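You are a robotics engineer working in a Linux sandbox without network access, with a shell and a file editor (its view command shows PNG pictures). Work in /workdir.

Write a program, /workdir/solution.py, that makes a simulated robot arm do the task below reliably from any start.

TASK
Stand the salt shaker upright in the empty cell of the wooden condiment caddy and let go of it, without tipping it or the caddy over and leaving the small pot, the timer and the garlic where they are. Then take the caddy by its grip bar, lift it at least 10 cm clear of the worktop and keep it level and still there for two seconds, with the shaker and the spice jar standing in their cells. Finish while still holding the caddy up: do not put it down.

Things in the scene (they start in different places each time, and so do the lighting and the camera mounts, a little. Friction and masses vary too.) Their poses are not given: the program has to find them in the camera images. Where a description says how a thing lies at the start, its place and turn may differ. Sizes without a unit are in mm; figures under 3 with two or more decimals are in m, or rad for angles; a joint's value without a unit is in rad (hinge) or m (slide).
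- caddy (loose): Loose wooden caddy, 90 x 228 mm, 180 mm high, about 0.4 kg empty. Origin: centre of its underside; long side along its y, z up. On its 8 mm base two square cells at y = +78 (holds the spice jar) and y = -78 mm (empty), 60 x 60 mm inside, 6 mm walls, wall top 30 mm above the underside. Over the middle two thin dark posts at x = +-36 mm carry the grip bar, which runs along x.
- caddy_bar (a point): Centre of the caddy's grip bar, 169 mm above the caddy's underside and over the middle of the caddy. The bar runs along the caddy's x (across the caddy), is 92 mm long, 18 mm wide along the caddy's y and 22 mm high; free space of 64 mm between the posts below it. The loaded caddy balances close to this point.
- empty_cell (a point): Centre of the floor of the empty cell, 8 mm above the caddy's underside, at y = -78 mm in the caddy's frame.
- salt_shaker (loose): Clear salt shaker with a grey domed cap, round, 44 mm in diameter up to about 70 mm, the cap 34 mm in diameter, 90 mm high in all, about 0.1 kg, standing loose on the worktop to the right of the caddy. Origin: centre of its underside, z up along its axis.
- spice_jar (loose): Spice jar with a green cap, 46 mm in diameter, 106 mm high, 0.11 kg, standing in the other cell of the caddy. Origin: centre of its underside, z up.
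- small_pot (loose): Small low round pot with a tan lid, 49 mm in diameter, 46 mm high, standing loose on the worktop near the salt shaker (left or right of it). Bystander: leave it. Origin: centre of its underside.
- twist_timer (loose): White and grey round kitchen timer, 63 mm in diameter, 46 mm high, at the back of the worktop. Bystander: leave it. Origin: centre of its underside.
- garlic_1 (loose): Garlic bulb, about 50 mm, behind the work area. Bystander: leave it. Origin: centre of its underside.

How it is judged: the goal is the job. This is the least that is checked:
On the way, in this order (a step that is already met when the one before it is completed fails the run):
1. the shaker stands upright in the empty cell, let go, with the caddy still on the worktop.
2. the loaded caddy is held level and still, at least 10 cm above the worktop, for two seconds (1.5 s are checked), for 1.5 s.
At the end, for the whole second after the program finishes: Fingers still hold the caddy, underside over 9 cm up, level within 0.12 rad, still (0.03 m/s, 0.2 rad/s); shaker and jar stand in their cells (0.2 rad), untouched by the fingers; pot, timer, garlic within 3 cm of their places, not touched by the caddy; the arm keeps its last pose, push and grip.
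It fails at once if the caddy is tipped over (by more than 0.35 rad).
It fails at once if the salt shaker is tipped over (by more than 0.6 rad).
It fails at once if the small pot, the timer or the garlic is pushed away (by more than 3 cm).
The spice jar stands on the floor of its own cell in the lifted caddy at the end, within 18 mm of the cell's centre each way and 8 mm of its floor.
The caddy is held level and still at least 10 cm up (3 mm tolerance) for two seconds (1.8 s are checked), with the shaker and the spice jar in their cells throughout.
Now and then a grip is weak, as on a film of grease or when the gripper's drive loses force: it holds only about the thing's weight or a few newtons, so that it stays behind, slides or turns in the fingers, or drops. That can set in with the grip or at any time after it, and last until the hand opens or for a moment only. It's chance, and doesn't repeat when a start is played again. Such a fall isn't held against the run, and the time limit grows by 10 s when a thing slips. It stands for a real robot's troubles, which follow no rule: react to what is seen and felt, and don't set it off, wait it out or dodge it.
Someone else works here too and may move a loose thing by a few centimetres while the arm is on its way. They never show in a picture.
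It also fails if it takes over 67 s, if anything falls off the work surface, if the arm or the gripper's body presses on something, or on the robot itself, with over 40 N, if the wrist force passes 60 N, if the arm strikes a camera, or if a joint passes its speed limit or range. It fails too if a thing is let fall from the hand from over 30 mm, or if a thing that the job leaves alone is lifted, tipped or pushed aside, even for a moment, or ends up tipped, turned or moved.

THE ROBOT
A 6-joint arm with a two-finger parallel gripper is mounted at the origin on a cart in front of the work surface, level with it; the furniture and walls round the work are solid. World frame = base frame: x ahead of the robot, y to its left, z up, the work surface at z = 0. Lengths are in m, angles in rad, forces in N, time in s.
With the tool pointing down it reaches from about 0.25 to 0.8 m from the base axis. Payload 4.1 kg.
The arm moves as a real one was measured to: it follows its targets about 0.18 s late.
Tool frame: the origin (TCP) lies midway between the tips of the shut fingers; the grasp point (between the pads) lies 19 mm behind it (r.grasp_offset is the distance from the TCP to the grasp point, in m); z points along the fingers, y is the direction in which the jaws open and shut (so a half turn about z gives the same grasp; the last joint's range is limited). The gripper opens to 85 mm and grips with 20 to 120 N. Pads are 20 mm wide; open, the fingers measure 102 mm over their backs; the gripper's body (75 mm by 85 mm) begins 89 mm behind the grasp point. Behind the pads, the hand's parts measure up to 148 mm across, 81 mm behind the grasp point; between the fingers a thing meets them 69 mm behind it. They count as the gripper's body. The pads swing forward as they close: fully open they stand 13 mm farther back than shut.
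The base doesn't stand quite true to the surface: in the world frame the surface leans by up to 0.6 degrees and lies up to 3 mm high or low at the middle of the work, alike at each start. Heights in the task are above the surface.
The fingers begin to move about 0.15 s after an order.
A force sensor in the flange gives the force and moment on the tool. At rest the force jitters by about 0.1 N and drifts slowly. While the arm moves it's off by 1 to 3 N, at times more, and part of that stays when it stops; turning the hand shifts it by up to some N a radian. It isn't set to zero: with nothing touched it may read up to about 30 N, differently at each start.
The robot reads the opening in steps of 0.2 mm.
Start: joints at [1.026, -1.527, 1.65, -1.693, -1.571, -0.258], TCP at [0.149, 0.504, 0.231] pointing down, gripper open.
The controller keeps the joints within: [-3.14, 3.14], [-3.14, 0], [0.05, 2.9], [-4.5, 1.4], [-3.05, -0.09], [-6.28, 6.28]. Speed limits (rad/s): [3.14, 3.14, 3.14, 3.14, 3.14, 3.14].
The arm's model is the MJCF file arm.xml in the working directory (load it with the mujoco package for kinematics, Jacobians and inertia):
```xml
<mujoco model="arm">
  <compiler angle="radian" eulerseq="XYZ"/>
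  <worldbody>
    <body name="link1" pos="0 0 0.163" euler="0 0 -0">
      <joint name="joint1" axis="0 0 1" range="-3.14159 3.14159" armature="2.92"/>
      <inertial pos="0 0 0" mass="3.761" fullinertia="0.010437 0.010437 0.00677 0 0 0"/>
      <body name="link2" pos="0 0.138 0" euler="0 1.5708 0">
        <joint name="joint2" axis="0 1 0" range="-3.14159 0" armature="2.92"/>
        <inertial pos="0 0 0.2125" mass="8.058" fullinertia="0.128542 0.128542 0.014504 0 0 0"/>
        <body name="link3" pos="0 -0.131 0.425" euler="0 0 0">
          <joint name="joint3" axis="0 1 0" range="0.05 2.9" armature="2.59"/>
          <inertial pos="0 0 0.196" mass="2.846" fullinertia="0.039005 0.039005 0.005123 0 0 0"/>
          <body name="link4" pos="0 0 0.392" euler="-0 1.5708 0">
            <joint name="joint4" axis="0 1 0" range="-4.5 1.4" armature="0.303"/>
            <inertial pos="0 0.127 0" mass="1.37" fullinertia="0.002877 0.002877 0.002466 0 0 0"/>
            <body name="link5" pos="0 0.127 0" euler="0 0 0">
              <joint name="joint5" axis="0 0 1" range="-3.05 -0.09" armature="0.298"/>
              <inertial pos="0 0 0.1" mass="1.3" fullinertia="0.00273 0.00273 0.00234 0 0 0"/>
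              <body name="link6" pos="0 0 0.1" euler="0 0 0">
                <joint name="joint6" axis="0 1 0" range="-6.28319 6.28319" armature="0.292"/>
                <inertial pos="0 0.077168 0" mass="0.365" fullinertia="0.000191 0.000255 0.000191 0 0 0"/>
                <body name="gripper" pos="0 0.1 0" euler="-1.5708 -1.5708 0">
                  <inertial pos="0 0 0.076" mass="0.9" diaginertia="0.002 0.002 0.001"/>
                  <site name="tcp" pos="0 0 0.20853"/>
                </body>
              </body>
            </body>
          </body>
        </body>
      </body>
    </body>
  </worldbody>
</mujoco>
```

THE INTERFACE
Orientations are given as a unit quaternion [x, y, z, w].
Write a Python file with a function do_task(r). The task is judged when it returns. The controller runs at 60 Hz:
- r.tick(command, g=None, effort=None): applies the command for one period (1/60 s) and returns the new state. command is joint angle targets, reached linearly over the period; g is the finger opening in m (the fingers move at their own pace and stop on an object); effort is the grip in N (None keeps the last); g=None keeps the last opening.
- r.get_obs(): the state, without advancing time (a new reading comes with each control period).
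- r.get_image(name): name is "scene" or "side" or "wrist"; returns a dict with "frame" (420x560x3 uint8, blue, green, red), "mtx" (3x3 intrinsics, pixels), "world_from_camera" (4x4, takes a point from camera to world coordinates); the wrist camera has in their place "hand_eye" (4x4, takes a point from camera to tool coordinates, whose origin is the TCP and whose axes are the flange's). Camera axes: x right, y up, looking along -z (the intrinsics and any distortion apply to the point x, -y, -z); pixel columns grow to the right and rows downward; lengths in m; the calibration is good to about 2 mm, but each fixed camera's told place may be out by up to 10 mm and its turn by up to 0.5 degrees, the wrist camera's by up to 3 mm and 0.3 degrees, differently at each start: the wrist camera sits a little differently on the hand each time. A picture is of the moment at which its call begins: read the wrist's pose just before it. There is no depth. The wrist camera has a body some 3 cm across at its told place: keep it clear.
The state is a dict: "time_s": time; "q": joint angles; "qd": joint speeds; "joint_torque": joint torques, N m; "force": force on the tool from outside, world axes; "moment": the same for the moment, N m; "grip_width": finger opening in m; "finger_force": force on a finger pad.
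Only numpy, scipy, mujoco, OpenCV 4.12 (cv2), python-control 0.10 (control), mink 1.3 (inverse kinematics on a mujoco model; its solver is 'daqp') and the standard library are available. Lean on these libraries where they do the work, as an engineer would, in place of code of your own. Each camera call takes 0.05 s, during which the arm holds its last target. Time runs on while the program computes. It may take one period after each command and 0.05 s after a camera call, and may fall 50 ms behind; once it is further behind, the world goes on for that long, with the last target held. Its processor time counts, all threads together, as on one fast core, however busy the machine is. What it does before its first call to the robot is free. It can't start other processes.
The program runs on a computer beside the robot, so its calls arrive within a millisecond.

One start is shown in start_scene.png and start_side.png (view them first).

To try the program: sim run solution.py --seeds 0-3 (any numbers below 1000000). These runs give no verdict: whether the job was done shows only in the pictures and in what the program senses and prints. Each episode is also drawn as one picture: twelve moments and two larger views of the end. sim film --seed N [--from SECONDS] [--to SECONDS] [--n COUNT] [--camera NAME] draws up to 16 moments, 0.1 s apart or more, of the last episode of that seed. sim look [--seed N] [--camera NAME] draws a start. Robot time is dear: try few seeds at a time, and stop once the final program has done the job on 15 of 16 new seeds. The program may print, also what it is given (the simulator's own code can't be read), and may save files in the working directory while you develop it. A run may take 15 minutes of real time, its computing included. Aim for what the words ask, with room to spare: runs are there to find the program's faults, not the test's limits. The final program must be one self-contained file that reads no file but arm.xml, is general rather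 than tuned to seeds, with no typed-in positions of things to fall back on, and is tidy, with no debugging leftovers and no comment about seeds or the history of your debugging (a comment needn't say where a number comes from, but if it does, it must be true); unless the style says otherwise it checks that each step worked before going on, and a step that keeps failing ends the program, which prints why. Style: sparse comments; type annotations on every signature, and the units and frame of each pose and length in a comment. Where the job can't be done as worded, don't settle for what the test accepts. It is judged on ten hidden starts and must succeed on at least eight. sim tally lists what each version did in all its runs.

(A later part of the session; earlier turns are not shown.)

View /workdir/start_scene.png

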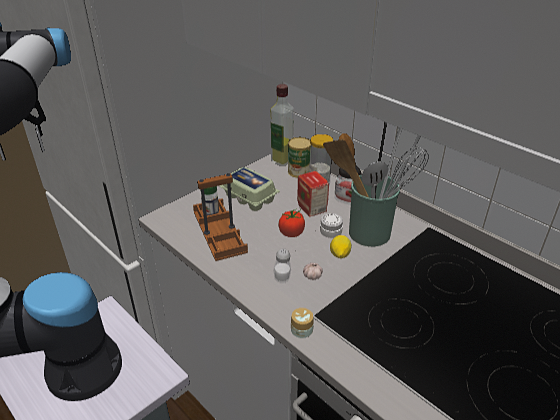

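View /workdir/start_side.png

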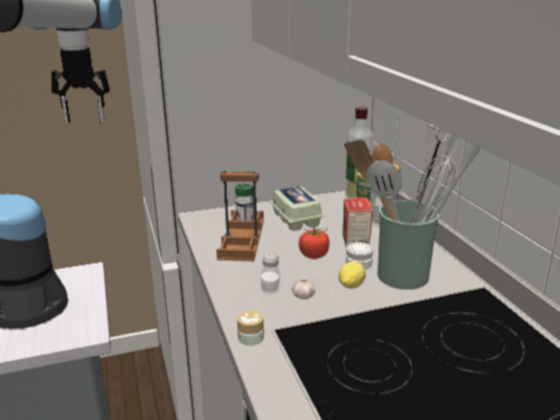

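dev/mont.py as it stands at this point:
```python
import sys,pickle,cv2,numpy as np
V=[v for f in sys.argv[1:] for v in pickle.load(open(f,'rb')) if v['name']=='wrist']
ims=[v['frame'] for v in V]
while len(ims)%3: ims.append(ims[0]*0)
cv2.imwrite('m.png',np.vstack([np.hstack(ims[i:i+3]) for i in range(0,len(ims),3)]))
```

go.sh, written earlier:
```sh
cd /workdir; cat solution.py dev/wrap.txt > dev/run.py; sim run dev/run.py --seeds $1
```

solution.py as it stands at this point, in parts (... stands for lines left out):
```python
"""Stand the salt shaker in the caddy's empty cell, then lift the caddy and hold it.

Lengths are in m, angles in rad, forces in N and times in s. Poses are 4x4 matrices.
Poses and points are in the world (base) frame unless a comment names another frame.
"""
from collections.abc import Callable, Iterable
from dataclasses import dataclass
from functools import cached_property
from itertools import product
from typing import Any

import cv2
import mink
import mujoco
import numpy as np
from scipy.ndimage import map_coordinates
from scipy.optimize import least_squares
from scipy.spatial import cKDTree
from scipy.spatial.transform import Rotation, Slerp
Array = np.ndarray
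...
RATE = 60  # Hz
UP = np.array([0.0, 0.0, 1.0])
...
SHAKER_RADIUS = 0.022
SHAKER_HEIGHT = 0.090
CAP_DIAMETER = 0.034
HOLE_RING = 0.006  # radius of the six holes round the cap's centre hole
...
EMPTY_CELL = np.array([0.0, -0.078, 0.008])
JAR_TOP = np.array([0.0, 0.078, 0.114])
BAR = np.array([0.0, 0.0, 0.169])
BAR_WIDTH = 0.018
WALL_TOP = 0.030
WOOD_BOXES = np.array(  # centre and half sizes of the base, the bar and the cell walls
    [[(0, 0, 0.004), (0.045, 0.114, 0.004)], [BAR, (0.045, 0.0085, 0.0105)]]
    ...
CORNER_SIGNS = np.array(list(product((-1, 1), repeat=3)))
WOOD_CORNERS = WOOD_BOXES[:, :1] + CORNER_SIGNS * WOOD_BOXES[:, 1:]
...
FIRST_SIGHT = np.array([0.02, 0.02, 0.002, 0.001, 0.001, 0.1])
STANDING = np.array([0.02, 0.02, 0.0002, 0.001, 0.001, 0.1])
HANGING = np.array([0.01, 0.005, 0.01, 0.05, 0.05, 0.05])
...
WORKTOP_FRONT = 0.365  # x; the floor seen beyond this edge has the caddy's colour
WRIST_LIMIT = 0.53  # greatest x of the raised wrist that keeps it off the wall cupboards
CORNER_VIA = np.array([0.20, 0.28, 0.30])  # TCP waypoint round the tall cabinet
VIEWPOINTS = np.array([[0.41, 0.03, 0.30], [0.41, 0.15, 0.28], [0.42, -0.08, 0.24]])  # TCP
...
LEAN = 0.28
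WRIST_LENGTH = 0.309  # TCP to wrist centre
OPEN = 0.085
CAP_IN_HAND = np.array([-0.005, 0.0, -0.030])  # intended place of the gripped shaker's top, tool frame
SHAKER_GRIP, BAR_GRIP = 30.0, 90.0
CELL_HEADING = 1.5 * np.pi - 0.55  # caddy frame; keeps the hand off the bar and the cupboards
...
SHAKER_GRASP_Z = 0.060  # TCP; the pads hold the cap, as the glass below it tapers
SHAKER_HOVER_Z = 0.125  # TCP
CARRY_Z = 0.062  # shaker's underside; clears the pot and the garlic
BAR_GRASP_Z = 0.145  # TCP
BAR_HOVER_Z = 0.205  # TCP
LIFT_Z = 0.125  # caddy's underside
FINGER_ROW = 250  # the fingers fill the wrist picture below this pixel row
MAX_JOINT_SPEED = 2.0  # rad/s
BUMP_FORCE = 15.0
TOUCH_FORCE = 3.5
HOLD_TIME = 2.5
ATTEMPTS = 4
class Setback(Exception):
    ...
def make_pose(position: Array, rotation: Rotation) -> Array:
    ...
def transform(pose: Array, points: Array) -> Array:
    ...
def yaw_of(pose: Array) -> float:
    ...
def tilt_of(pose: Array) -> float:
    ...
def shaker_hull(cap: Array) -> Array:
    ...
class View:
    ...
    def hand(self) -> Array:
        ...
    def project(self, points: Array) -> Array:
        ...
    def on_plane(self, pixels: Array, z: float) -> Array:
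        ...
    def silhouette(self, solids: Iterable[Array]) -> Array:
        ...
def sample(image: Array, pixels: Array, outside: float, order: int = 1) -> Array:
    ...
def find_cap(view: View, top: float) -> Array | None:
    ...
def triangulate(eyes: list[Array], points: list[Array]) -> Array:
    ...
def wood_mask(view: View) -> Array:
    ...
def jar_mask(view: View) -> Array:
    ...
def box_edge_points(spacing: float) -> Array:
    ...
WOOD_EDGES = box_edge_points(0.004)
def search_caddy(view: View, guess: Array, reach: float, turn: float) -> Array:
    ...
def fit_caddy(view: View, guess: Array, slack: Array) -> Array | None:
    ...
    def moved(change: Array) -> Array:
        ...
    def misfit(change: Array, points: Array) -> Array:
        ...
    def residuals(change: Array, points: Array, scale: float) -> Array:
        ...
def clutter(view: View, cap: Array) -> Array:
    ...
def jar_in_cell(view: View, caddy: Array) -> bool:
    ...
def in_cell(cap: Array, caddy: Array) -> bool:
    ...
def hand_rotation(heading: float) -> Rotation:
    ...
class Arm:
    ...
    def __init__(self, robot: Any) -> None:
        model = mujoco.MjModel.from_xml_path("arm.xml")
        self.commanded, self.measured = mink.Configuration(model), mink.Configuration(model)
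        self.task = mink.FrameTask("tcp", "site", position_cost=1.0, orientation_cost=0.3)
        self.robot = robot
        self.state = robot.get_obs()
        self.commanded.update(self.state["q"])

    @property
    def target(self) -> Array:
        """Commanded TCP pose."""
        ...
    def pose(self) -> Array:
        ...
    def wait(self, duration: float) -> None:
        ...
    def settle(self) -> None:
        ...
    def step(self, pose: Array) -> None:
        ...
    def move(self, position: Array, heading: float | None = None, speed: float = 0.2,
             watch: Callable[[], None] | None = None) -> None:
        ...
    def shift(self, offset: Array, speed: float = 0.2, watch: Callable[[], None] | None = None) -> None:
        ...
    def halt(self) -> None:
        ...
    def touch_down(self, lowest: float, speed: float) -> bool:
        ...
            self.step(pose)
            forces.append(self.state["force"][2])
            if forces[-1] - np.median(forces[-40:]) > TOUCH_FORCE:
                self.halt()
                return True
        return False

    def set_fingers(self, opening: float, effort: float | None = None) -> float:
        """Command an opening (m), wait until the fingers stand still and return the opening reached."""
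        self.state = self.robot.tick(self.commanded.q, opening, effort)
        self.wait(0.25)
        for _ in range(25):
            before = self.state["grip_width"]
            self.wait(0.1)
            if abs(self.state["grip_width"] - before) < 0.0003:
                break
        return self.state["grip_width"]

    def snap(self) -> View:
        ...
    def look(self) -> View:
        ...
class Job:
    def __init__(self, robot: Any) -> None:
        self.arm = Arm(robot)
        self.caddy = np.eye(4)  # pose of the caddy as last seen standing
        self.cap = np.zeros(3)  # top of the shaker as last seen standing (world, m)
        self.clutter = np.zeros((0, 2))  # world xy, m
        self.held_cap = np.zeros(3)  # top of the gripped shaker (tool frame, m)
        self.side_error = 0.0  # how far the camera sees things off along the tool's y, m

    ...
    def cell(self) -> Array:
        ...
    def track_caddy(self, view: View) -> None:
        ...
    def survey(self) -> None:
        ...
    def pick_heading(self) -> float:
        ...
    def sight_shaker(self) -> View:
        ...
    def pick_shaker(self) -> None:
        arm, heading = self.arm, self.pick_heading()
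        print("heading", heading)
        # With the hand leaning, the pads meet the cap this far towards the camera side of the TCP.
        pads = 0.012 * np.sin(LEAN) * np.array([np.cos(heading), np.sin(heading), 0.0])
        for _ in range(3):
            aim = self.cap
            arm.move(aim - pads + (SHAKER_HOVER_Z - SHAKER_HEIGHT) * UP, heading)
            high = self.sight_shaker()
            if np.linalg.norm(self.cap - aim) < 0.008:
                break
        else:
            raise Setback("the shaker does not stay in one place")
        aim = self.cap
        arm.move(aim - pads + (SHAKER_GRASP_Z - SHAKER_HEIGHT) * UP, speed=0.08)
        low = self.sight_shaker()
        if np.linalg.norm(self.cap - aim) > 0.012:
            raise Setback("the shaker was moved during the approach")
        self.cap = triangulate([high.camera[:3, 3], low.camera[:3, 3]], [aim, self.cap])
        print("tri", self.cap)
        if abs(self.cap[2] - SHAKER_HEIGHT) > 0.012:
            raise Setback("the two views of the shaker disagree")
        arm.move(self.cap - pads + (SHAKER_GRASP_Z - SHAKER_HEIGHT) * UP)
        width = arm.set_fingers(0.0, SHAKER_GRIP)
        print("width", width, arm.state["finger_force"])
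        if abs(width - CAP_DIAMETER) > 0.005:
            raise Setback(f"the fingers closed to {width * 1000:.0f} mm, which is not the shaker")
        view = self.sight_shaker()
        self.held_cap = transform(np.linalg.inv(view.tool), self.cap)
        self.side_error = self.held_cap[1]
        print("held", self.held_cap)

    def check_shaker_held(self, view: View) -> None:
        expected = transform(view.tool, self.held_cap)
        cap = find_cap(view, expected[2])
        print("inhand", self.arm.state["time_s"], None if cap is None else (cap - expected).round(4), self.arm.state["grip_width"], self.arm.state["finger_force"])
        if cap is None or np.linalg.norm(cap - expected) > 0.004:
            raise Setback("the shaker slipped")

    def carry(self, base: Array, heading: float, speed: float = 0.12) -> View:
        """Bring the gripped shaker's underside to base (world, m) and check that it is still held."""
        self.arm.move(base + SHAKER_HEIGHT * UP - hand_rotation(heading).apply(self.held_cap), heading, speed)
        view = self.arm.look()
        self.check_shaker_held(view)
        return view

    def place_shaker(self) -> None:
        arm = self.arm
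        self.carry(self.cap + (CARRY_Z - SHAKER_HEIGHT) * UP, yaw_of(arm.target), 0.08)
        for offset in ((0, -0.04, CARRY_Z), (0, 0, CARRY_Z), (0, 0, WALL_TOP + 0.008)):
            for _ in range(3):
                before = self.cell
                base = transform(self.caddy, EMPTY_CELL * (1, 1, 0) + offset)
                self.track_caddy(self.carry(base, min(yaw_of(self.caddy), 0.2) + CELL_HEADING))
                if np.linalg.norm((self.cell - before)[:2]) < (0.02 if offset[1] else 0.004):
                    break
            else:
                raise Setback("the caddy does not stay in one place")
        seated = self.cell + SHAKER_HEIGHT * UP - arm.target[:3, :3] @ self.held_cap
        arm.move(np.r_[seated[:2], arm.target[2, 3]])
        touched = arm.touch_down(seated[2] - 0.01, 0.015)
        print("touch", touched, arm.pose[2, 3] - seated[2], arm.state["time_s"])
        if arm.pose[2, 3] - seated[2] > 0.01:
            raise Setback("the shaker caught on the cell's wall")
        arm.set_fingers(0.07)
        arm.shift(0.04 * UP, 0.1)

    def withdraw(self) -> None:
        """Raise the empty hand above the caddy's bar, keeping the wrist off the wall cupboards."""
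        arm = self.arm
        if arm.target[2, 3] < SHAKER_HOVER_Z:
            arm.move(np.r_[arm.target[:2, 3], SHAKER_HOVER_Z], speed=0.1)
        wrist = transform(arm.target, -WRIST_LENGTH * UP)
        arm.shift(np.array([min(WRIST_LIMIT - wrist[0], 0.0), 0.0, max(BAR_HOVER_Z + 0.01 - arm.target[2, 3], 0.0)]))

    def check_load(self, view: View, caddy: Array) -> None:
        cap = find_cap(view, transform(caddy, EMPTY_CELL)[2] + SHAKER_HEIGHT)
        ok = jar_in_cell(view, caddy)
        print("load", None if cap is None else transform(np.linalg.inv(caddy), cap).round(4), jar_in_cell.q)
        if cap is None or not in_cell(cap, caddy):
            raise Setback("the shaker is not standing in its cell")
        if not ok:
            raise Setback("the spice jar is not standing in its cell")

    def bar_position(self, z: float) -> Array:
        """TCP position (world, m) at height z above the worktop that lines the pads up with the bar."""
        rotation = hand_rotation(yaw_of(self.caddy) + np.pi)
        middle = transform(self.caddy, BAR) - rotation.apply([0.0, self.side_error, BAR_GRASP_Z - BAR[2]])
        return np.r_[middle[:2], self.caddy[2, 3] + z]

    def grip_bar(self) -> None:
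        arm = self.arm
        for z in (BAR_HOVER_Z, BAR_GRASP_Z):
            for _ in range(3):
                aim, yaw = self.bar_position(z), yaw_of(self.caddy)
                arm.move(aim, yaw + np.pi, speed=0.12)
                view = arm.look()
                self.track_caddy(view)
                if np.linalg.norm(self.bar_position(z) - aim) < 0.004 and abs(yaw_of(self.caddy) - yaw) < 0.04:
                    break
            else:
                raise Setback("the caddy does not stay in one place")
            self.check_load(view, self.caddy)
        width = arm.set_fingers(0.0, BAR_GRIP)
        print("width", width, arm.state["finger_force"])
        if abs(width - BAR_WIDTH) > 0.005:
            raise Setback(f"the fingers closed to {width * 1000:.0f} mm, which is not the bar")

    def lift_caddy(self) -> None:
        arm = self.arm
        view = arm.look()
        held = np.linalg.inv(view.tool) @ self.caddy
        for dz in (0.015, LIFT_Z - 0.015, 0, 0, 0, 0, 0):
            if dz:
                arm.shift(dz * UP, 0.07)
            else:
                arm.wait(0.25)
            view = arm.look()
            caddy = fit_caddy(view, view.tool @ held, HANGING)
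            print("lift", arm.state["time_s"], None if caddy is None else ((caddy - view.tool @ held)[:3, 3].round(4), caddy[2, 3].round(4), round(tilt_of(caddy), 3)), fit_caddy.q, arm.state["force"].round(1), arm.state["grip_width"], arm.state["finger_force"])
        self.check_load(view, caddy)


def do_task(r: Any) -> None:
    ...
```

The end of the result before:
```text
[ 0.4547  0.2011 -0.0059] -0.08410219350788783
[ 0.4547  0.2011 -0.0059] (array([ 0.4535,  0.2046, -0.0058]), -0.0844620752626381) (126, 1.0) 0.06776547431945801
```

```bash
cd /workdir; sh dev/go.sh 10; python dev/mont.py $(ls data/r_*.pkl | tail -1)
```

View /workdir/m.png

```text
seed 10: ran (27.31 s, 0.12 s of it while the program computed)
  peaks (forces smoothed over 0.04 s; joint_speed as a share of its limit): {'wrist_N': 15.67, 'joint_speed': 0.52}
  printed:
    survey [ 0.4547  0.2011 -0.0059] -0.084 [ 0.484  -0.1066  0.09  ] (189, 0.99)
    heading 3.363949388367129
    cap 5.3917 [ 0.48383933 -0.10779879  0.09      ] 0.005832799757809191
    cap 6.5917 [ 0.48220095 -0.10800408  0.09      ] 0.005751408223486775
    tri [ 0.48712533 -0.10690809  0.08425722]
    width 0.031552 29.11156928019409
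    cap 7.7083 [ 0.48799245 -0.10729356  0.08425722] 0.006020126457743785
    held [-0.00543027 -0.00039282 -0.02917319]
    inhand 8.8583 [-0.0001  0.      0.    ] 0.031552 28.439829248980075
    inhand 10.7917 [-0.0001 -0.      0.    ] 0.031552 28.44812065035015
    caddy 10.7917 (array([ 0.4535,  0.2046, -0.0058]), -0.084) (115, 1.0)
    inhand 11.725 [-0.0001 -0.      0.    ] 0.031552 28.439487155804528
    caddy 11.725 (array([ 0.4537,  0.204 , -0.0058]), -0.084) (130, 1.0)
    inhand 12.5417 [-0.0001 -0.     -0.    ] 0.031552 28.44276352225542
    caddy 12.5417 (array([ 0.4536,  0.2041, -0.0058]), -0.084) (146, 1.0)
    touch True 0.0002915238036114015 14.9583
    caddy 18.9583 (array([ 0.4551,  0.2004, -0.0055]), -0.086) (175, 0.85)
    load [ 0.0005 -0.0778  0.098 ] 0.6482263513513513
    caddy 19.9917 (array([ 0.4552,  0.2007, -0.0053]), -0.084) (163, 0.8)
    load [ 0.0003 -0.0778  0.098 ] 0.6481348120409045
    width 0.014616 89.93883188813925
    lift 21.625 (array([0.0005, 0.    , 0.0002]), np.float64(0.0087), 0.002) (142, 0.85) [ 7.6 26.6 11. ] 0.014616 88.94661448895931
    lift 23.4583 (array([0.0005, 0.0001, 0.0002]), np.float64(0.1185), 0.002) (142, 0.85) [ 7.5 25.7 10.9] 0.014616 88.9682487398386
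    lift 23.9583 (array([0.0005, 0.0001, 0.0002]), np.float64(0.1188), 0.002) (143, 0.85) [ 7.7 26.1 10.9] 0.014616 88.96329190582037
    lift 24.4583 (array([0.0005, 0.    , 0.0001]), np.float64(0.1188), 0.002) (148, 0.85) [ 7.8 26.  11. ] 0.014616 88.96141558885574
    lift 24.9583 (array([0.0005, 0.0001, 0.0002]), np.float64(0.1188), 0.002) (142, 0.85) [ 7.7 26.2 10.9] 0.014616 88.95316030830145
    lift 25.4583 (array([0.0005, 0.    , 0.0002]), np.float64(0.1188), 0.002) (143, 0.85) [ 7.7 26.3 11. ] 0.014616 88.95279195159674
    lift 25.9583 (array([0.0005, 0.    , 0.0001]), np.float64(0.1188), 0.003) (142, 0.85) [ 7.5 26.1 10.8] 0.014616 88.94855875521898
    load [ 0.0001 -0.0779  0.098 ] 0.6446400230846919
    log data/r_1799214076.80 25.9583
seed 10 drawn, picture: /workdir/pics/film_14_10.png
1 run
```

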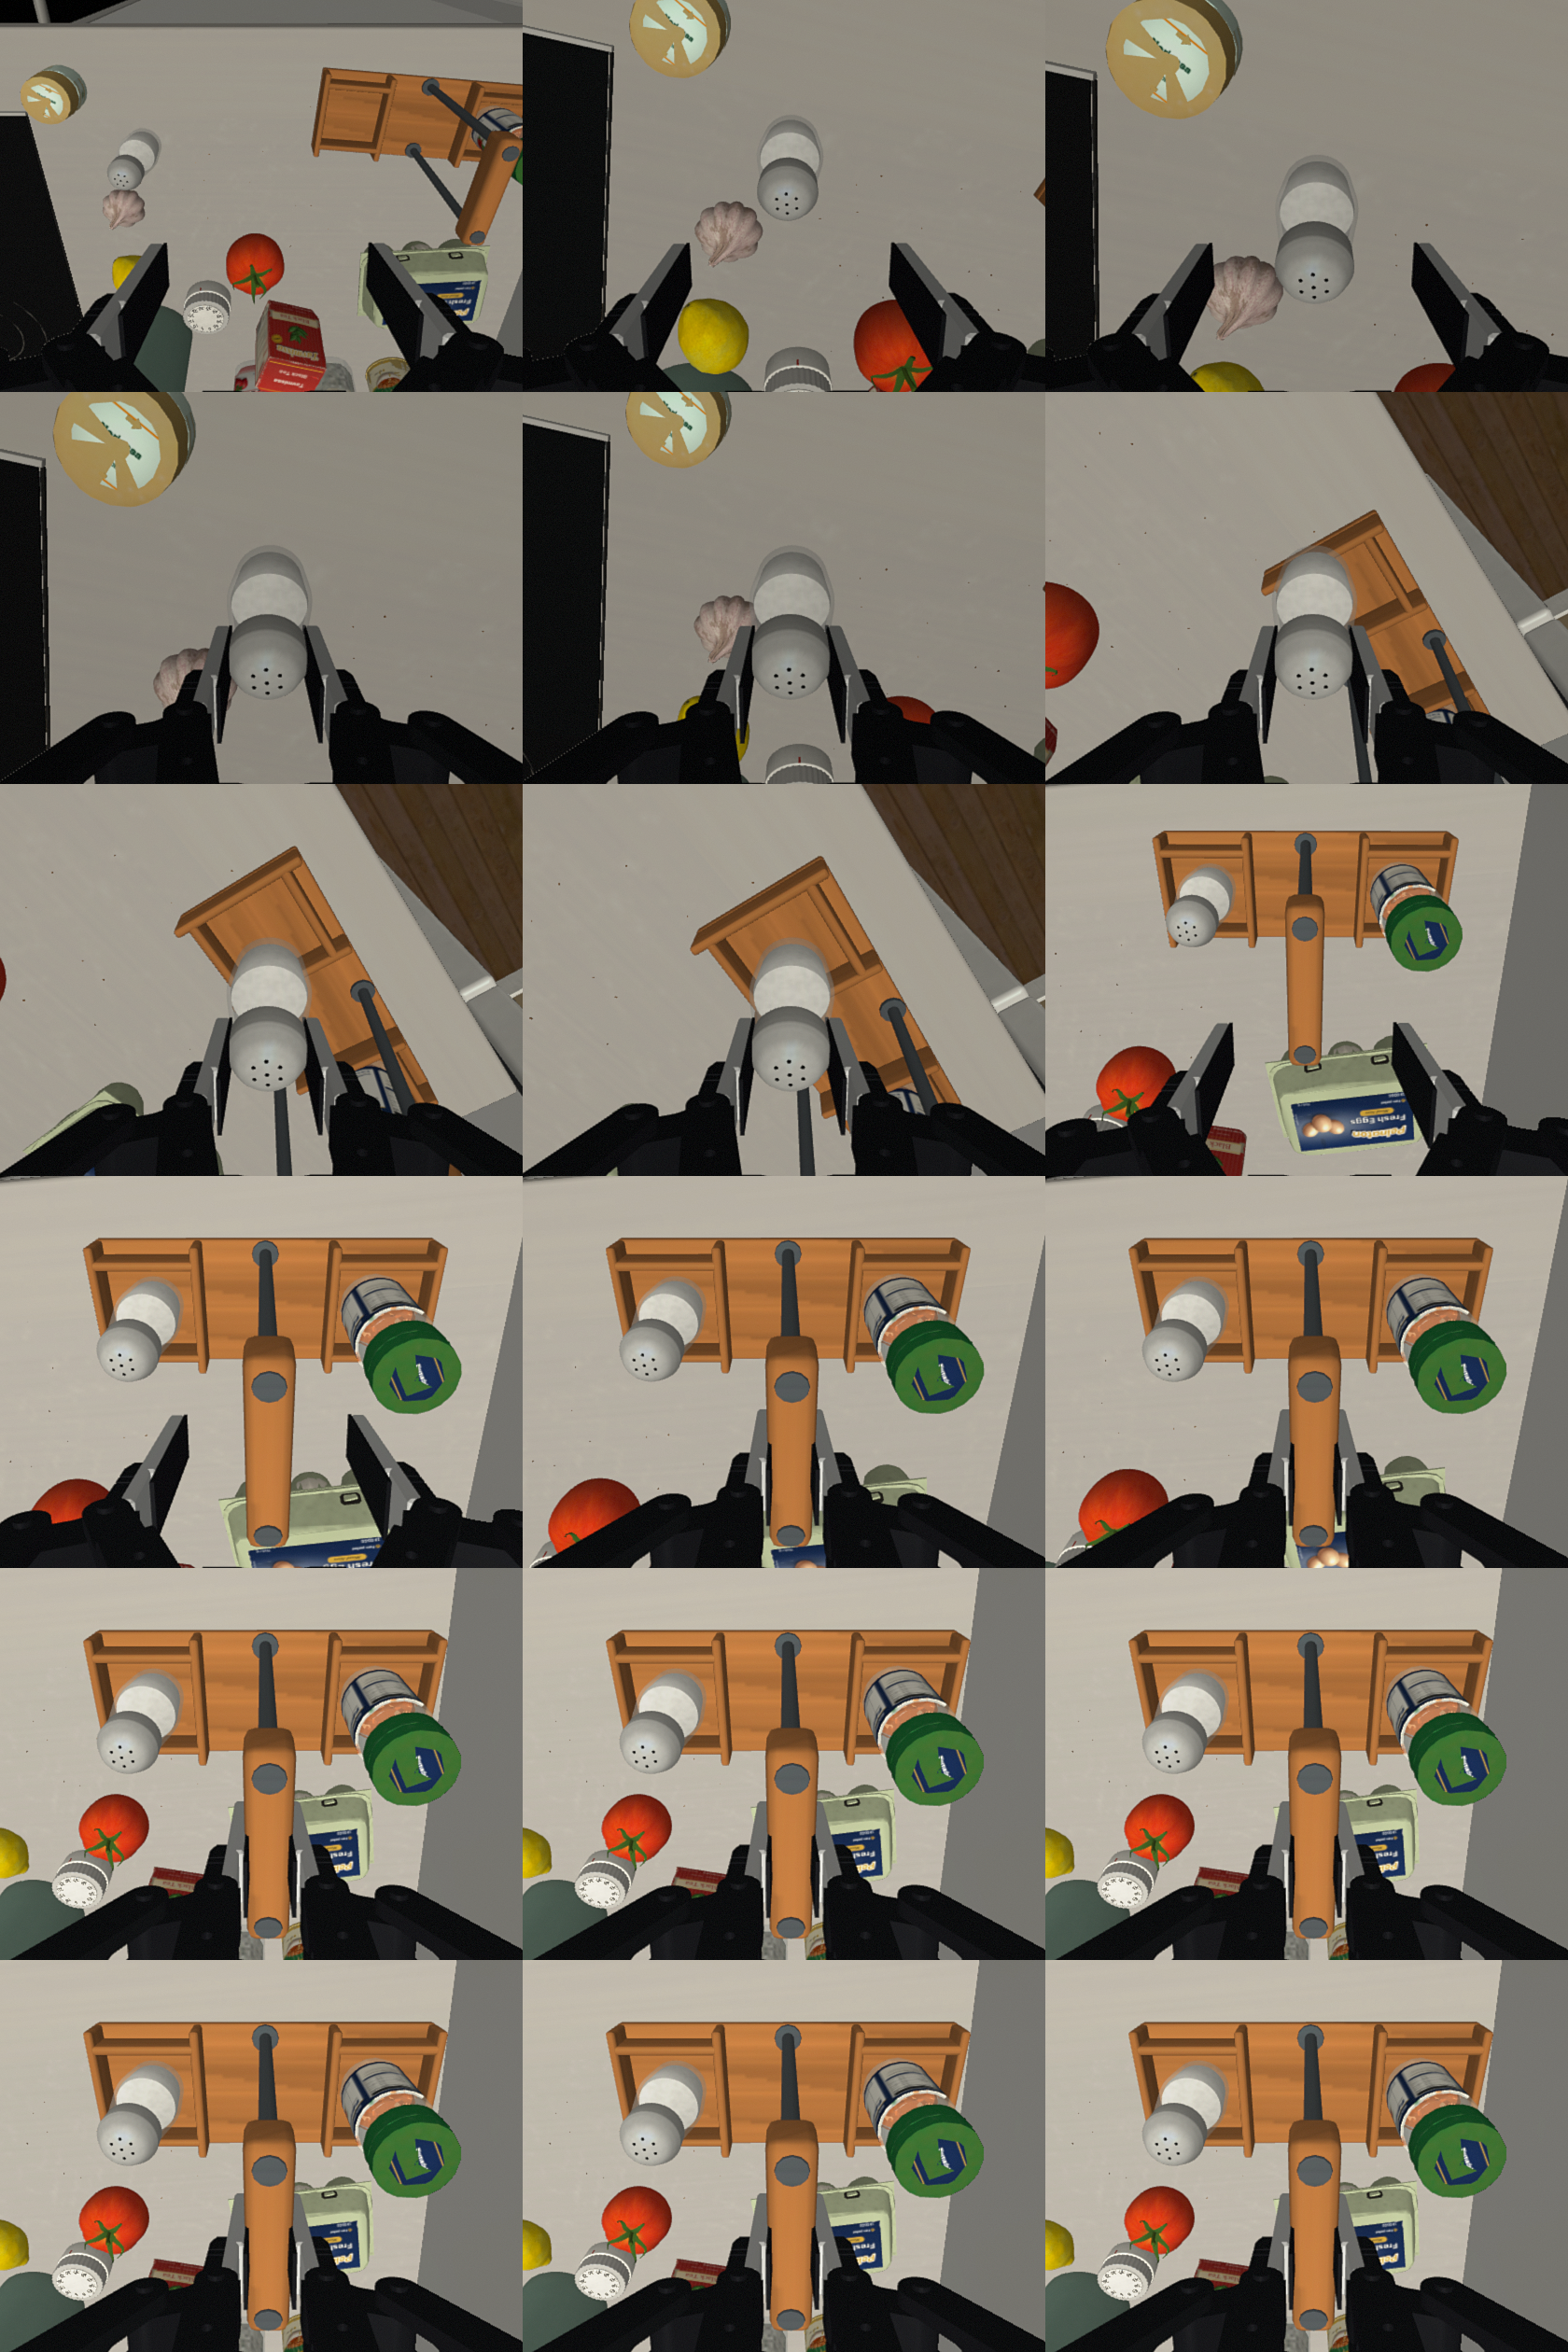

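```bash
cd /workdir; python - <<'E'
s=open('solution.py').read()
a=s.index('    def check_shaker_held');b=s.index('    def withdraw')
s=s[:a]+'''    def carry(self, base: Array, heading: float, speed: float = 0.12) -> View:
        """Bring the gripped shaker's underside to base (world, m) and check that it is still held."""
        arm = self.arm
        arm.move(base + SHAKER_HEIGHT * UP - hand_rotation(heading).apply(self.held_cap), heading, speed,
                 arm.check_grip)
        view = arm.look()
        expected = transform(view.tool, self.held_cap)
        cap = find_cap(view, expected[2])
        print("inhand", self.arm.state["time_s"], None if cap is None else (cap - expected).round(4), self.arm.state["grip_width"], self.arm.state["finger_force"])
        if cap is None or np.linalg.norm(cap - expected) > 0.003:
            raise Setback("the shaker slipped in the fingers")
        return view

    def place_shaker(self) -> None:
        arm = self.arm
        self.carry(self.cap + (CARRY_Z - SHAKER_HEIGHT) * UP, yaw_of(arm.target), 0.08)
        # Underside's waypoints (caddy frame) and how far the cell may have moved before each is redone.
        for offset, tolerance in (((0, -0.04, CARRY_Z), 0.02), ((0, 0, WALL_TOP + 0.014), 0.004)):
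            for _ in range(3):
                before = self.cell
                base = transform(self.caddy, EMPTY_CELL * (1, 1, 0) + offset)
                self.track_caddy(self.carry(base, min(yaw_of(self.caddy), 0.2) + CELL_HEADING))
                if np.linalg.norm((self.cell - before)[:2]) < tolerance:
                    break
            else:
                raise Setback("the caddy does not stay in one place")
        seated = self.cell + SHAKER_HEIGHT * UP - arm.target[:3, :3] @ self.held_cap
        arm.move(np.r_[seated[:2], arm.target[2, 3]])
        touched = arm.touch_down(seated[2] - 0.01, 0.015)
        print("touch", touched, arm.pose[2, 3] - seated[2], arm.state["time_s"])
        if arm.pose[2, 3] - seated[2] > 0.014:
            raise Setback("the shaker caught on the cell's wall")
        arm.open(0.07)

    def set_shaker_down(self) -> None:
        """Stand a badly held shaker on the nearest free piece of worktop."""
        arm = self.arm
        base = transform(arm.target, self.held_cap) - SHAKER_HEIGHT * UP
        steps = np.arange(-0.1, 0.1, 0.005)
        spots = base[:2] + np.array(list(product(steps, steps)))
        in_caddy = transform(np.linalg.inv(self.caddy), np.column_stack([spots, np.zeros(len(spots))]))
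        free = (cKDTree(self.clutter).query(spots)[0] > 0.04) & (in_caddy[:, 1] < -0.15)
        free &= (spots[:, 0] > WORKTOP_FRONT + 0.05) & (spots[:, 0] < WRIST_LIMIT + 0.02)
        spots = np.vstack([spots[free], self.cap[:2]])
        offset = min(spots - base[:2], key=np.linalg.norm)
        floor = self.cap[2] - SHAKER_HEIGHT
        if np.linalg.norm(offset) > 0.005:
            arm.shift((floor + CARRY_Z - base[2]) * UP, 0.08)
            arm.shift(np.r_[offset, 0.0], 0.1)
        seated = self.cap[2] - (arm.target[:3, :3] @ self.held_cap)[2]
        arm.move(np.r_[arm.target[:2, 3], min(seated + 0.02, arm.target[2, 3])], speed=0.1)
        arm.settle()
        arm.touch_down(seated - 0.004, 0.02)

'''+s[b:]
a=s.index('    def lift_caddy')
s=s[:a]+'''    def check_hanging(self, held: Array) -> Array:
        """Pose of the gripped caddy, checked against its pose in the tool frame when it was gripped."""
        self.arm.check_grip()
        view = self.arm.snap()
        expected = view.tool @ held
        caddy = fit_caddy(view, expected, HANGING)
        print("lift", self.arm.state["time_s"], None if caddy is None else ((caddy - expected)[:3, 3].round(4), float(caddy[2, 3].round(4)), round(tilt_of(caddy), 3)), fit_caddy.q, self.arm.state["force"].round(1), self.arm.state["grip_width"], round(self.arm.state["finger_force"]))
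        if caddy is None or np.linalg.norm((caddy - expected)[:3, 3]) > 0.007 or tilt_of(caddy) > 0.06:
            raise Setback("the caddy slipped in the fingers")
        self.check_load(view, caddy)
        return caddy

    def lift_caddy(self) -> None:
        """Lift the caddy and return once it has hung level and still for the hold time."""
        arm = self.arm
        held = np.linalg.inv(arm.pose) @ self.caddy
        for rise in (0.015, LIFT_Z - 0.015):
            arm.shift(rise * UP, 0.07, arm.check_grip)
            arm.settle()
            still = self.check_hanging(held)
        since = arm.state["time_s"]
        deadline = since + 3 * HOLD_TIME
        while arm.state["time_s"] - since < HOLD_TIME:
            arm.wait(0.1)
            caddy = self.check_hanging(held)
            if np.linalg.norm((caddy - still)[:3, 3]) > 0.0015:
                still, since = caddy, arm.state["time_s"]
            if since > deadline:
                raise Setback("the caddy does not hang still")

    def set_caddy_down(self) -> None:
        """Lower a badly held caddy to where it stood."""
        arm = self.arm
        seated = self.bar_position(BAR_GRASP_Z)
        arm.move(seated + min(0.03, arm.target[2, 3] - seated[2]) * UP, speed=0.2, watch=arm.check_not_empty)
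        arm.settle()
        arm.check_not_empty()
        arm.touch_down(seated[2], 0.02)

    def recover(self) -> None:
        """Put down whatever is in the hand and get clear."""
        arm = self.arm
        if arm.gripped is not None:
            with suppress(Setback):
                arm.check_not_empty()
                if arm.gripped > (BAR_WIDTH + CAP_DIAMETER) / 2:
                    self.set_shaker_down()
                else:
                    self.set_caddy_down()
        arm.open(OPEN)
        self.withdraw()

    def attempt(self) -> None:
        if not self.loaded:
            self.survey()
            if not in_cell(self.cap, self.caddy):
                self.pick_shaker()
                self.place_shaker()
                self.withdraw()
        self.grip_bar()
        self.lift_caddy()


def do_task(r: Any) -> None:
    job = Job(r)
    job.arm.move(CORNER_VIA, 0.75 * np.pi, speed=0.25)
    for number in range(1, ATTEMPTS + 1):
        try:
            if number > 1:
                job.recover()
            job.attempt()
        except Setback as setback:
            print(f"Attempt {number} failed at {job.arm.state['time_s']:.1f} s: {setback}.")
        else:
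            print("Holding the loaded caddy level and still.")
            return
    print("Giving up: the job could not be finished.")
'''
s=s.replace('''    def set_fingers(''','''    def grip(self, size: float, effort: float) -> None:
        """Close the fingers on a thing of the given size (m); the pads give by about 3 mm."""
        width = self.set_fingers(0.0, effort)
        print("width", width, self.state["finger_force"])
        if abs(width + 0.003 - size) > 0.006:
            raise Setback(f"the fingers closed to {width * 1000:.0f} mm on a part {size * 1000:.0f} mm wide")
        self.gripped, self.effort = width, effort

    def open(self, opening: float) -> None:
        self.gripped = None
        if self.set_fingers(opening) < opening - 0.005:
            raise Setback("the fingers do not open")

    def check_not_empty(self) -> None:
        if self.state["grip_width"] < self.gripped - 0.008:
            self.halt()
            raise Setback("the load fell out of the fingers")

    def check_grip(self) -> None:
        if self.state["finger_force"] < 0.4 * self.effort or abs(self.state["grip_width"] - self.gripped) > 0.002:
            raise Setback("the grip gave way")

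    def set_fingers(''')
s=s.replace('''        self.commanded.update(self.state["q"])

    @property''','''        self.commanded.update(self.state["q"])
        self.gripped: float | None = None  # opening (m) at which the fingers took hold
        self.effort = 0.0

    @property''')
a=s.index('        width = arm.set_fingers(0.0, SHAKER_GRIP)');b=s.index('        view = self.sight_shaker()\n        self.held_cap')
s=s[:a]+'        arm.grip(CAP_DIAMETER, SHAKER_GRIP)\n'+s[b:]
a=s.index('        width = arm.set_fingers(0.0, BAR_GRIP)');b=s.index('\n    def check_hanging')
s=s[:a]+'        arm.grip(BAR_WIDTH, BAR_GRIP)\n'+s[b:]
s=s.replace("self.held_cap = np.zeros(3)","self.held_cap = CAP_IN_HAND")
s=s.replace("from dataclasses","from contextlib import suppress\nfrom dataclasses")
s=s.replace('''        if not self.loaded:
            self.survey()
            if not in_cell(self.cap, self.caddy):
                self.pick_shaker()
                self.place_shaker()
                self.withdraw()
''','''        self.survey()
        if not in_cell(self.cap, self.caddy):
            self.pick_shaker()
            self.place_shaker()
            self.withdraw()
''')
s=s.replace('''        print("load", None''','''        if self.arm.gripped is None: print("load", None''')
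open('solution.py','w').write(s)
E
sh dev/go.sh 11-16 > out.txt; grep -v -E "^    (lift|inhand|cap) " out.txt
```

```text
seed 11: ran (35.16 s, 0.17 s of it while the program computed)
  peaks (forces smoothed over 0.04 s; joint_speed as a share of its limit): {'wrist_N': 14.9, 'joint_speed': 0.52}
  printed:
    survey [ 0.4437  0.1844 -0.0035] -0.474 [ 0.424  -0.0628  0.09  ] (187, 0.94)
    heading 3.675127755755797
    tri [ 0.42427629 -0.06359551  0.08446382]
    width 0.031552 31.663398064816732
    held [-0.00577401  0.00285901 -0.02923595]
    caddy 10.4083 (array([ 0.4413,  0.1849, -0.0035]), -0.473) (94, 1.0)
    caddy 11.3583 (array([ 0.4413,  0.1847, -0.0037]), -0.474) (162, 0.99)
    touch True -0.0016138772919793432 14.3083
    caddy 18.0917 (array([ 0.4458,  0.181 , -0.0039]), -0.477) (160, 0.77)
    caddy 18.6083 (array([ 0.4457,  0.1809, -0.0041]), -0.475) (173, 0.8)
    load [-0.0006 -0.0778  0.098 ] 0.6374792013311148
    caddy 19.6417 (array([ 0.4457,  0.1807, -0.0044]), -0.474) (142, 0.68)
    load [-0.0009 -0.0778  0.098 ] 0.6404720782959125
    width 0.014384000000000001 89.93254400223577
    Attempt 1 failed at 21.0 s: the caddy slipped in the fingers.
    survey [ 0.4422  0.1855 -0.003 ] -0.476 [0.4075 0.1155 0.09  ] (233, 0.95)
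    caddy 26.4417 (array([ 0.4443,  0.1821, -0.0033]), -0.48) (166, 0.79)
    caddy 26.925 (array([ 0.4443,  0.1821, -0.0036]), -0.477) (169, 0.79)
    load [-0.0008 -0.078   0.098 ] 0.6301996672212978
    caddy 27.9417 (array([ 0.4442,  0.1819, -0.0039]), -0.477) (158, 0.7)
    load [-0.001  -0.0778  0.098 ] 0.6286002304147466
    width 0.014384000000000001 89.98942098344742
    Holding the loaded caddy level and still.
    log data/r_1799214212.15 33.8083
seed 12: ran (27.08 s, 0.13 s of it while the program computed)
  peaks (forces smoothed over 0.04 s; joint_speed as a share of its limit): {'wrist_N': 12.06, 'joint_speed': 0.52}
  printed:
    survey [ 0.4415  0.2151 -0.0027] -0.124 [ 0.4325 -0.135   0.09  ] (165, 0.97)
    heading 3.9863061231444648
    tri [ 0.43365807 -0.13666906  0.08643936]
    width 0.03132 31.52522632095696
    held [-0.00562624  0.0016946  -0.02932238]
    caddy 11.3667 (array([ 0.4401,  0.2146, -0.0027]), -0.126) (103, 1.0)
    caddy 12.3 (array([ 0.4401,  0.2143, -0.0028]), -0.125) (125, 1.0)
    touch True -0.00025624531823625896 15.15
    caddy 18.9167 (array([ 0.4416,  0.2141, -0.0027]), -0.125) (196, 0.92)
    load [ 0.0008 -0.0779  0.098 ] 0.6300529100529101
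    caddy 19.9667 (array([ 0.4421,  0.2144, -0.0028]), -0.126) (184, 0.83)
    load [ 0.0004 -0.078   0.098 ] 0.617961305226682
    width 0.014152 90.09683352433967
    Holding the loaded caddy level and still.
    log data/r_1799214203.05 25.7333
seed 13: ran (26.93 s, 0.15 s of it while the program computed)
  peaks (forces smoothed over 0.04 s; joint_speed as a share of its limit): {'wrist_N': 12.85, 'joint_speed': 0.59}; upsets: ['salt_shaker was moved 32 mm at 4.5 s']
  printed:
    survey [ 0.5105  0.1849 -0.0044] -0.061 [0.5119 0.0146 0.09  ] (185, 0.99)
    heading 4.297484490533132
    tri [ 0.49400665 -0.01514295  0.08744555]
    width 0.031552 30.609700558516124
    held [-0.00462962  0.00474574 -0.02952793]
    caddy 11.1583 (array([ 0.5064,  0.1839, -0.0044]), -0.06) (154, 0.99)
    caddy 12.075 (array([ 0.5066,  0.1833, -0.0043]), -0.059) (142, 0.99)
    touch True 0.0036752794302832986 14.6583
    caddy 18.2417 (array([ 0.5106,  0.1834, -0.0042]), -0.062) (181, 0.84)
    caddy 18.7417 (array([ 0.5105,  0.1833, -0.004 ]), -0.062) (196, 0.86)
    load [-0.0023 -0.0733  0.098 ] 0.6359797297297297
    caddy 19.7583 (array([ 0.5111,  0.1836, -0.0037]), -0.062) (161, 0.73)
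    load [-0.0027 -0.0737  0.098 ] 0.636468219729652
    width 0.014384000000000001 90.36823410540819
    Holding the loaded caddy level and still.
    log data/r_1799214200.54 25.525
seed 14: ran (26.67 s, 0.1 s of it while the program computed)
  peaks (forces smoothed over 0.04 s; joint_speed as a share of its limit): {'wrist_N': 15.52, 'joint_speed': 0.52}
  printed:
    survey [ 0.4498  0.2066 -0.0055] 0.218 [0.5213 0.0378 0.09  ] (184, 0.94)
    heading 2.741592653589793
    tri [0.5254383  0.0381383  0.08663289]
    width 0.031088 31.301706511658267
    held [-0.00605501  0.00257663 -0.0291025 ]
    caddy 11.1667 (array([ 0.4451,  0.2083, -0.0055]), 0.219) (93, 1.0)
    caddy 12.0833 (array([ 0.4454,  0.2075, -0.0053]), 0.221) (154, 1.0)
    touch True 0.0014904895415275288 14.8
    caddy 18.45 (array([ 0.449 ,  0.2063, -0.0051]), 0.216) (184, 0.91)
    load [ 0.0017 -0.0794  0.098 ] 0.6796675191815856
    caddy 19.5 (array([ 0.4494,  0.2065, -0.0047]), 0.217) (162, 0.79)
    load [ 0.0014 -0.0792  0.098 ] 0.6832181922855498
    width 0.014616 90.00826075673103
    Holding the loaded caddy level and still.
    log data/r_1799214201.02 25.3167
seed 15: ran (26.44 s, 0.07 s of it while the program computed)
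  peaks (forces smoothed over 0.04 s; joint_speed as a share of its limit): {'wrist_N': 14.21, 'joint_speed': 0.52}
  printed:
    survey [ 0.4714  0.1968 -0.0037] -0.206 [ 0.4028 -0.114   0.09  ] (200, 0.98)
    heading 3.363949388367129
    tri [ 0.40433844 -0.11432646  0.08570784]
    width 0.030856 29.9155825985639
    held [-0.00526337 -0.00011434 -0.02929399]
    caddy 10.8417 (array([ 0.4705,  0.1986, -0.0037]), -0.205) (136, 1.0)
    caddy 11.7917 (array([ 0.4705,  0.1979, -0.0036]), -0.204) (141, 1.0)
    touch True 0.00020260473163216663 14.6083
    caddy 18.325 (array([ 0.4708,  0.1954, -0.0035]), -0.205) (192, 0.9)
    load [-0.0012 -0.0767  0.098 ] 0.6487174051303795
    caddy 19.3417 (array([ 0.4707,  0.1961, -0.0032]), -0.206) (168, 0.8)
    load [-0.0013 -0.0771  0.098 ] 0.6373594695877774
    width 0.014384000000000001 90.29153756797314
    Holding the loaded caddy level and still.
    log data/r_1799214241.08 25.0917
seed 16: ran (26.93 s, 0.13 s of it while the program computed)
  peaks (forces smoothed over 0.04 s; joint_speed as a share of its limit): {'wrist_N': 11.95, 'joint_speed': 0.52}; upsets: ['salt_shaker was moved 20 mm at 4.4 s']
  printed:
    survey [ 0.467   0.2007 -0.0025] -0.261 [ 0.4781 -0.0057  0.09  ] (172, 0.93)
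    heading 3.778853878218686
    tri [ 0.49772636 -0.00897364  0.08752754]
    width 0.03132 31.236418755296782
    held [-0.0048217   0.00248981 -0.02945192]
    caddy 10.8 (array([ 0.4647,  0.2019, -0.0025]), -0.259) (122, 0.99)
    caddy 11.75 (array([ 0.4646,  0.2013, -0.0025]), -0.26) (121, 1.0)
    touch True 4.536485488870756e-06 14.5833
    caddy 18.3 (array([ 0.4677,  0.1986, -0.0025]), -0.262) (178, 0.89)
    caddy 18.7667 (array([ 0.4675,  0.1986, -0.0025]), -0.262) (189, 0.88)
    load [ 0.0014 -0.0769  0.098 ] 0.6143273635985006
    caddy 19.8167 (array([ 0.4678,  0.1986, -0.0024]), -0.261) (161, 0.77)
    load [ 0.0009 -0.0769  0.098 ] 0.6104868913857678
    width 0.014152 90.10040015587037
    Holding the loaded caddy level and still.
    log data/r_1799214240.35 25.5833
seed 11 drawn, picture: /workdir/pics/film_20_11.png
seed 12 drawn, picture: /workdir/pics/film_20_12.png
seed 13 drawn, picture: /workdir/pics/film_20_13.png
seed 14 drawn, picture: /workdir/pics/film_20_14.png
seed 15 drawn, picture: /workdir/pics/film_20_15.png
seed 16 drawn, picture: /workdir/pics/film_20_16.png
6 run
```

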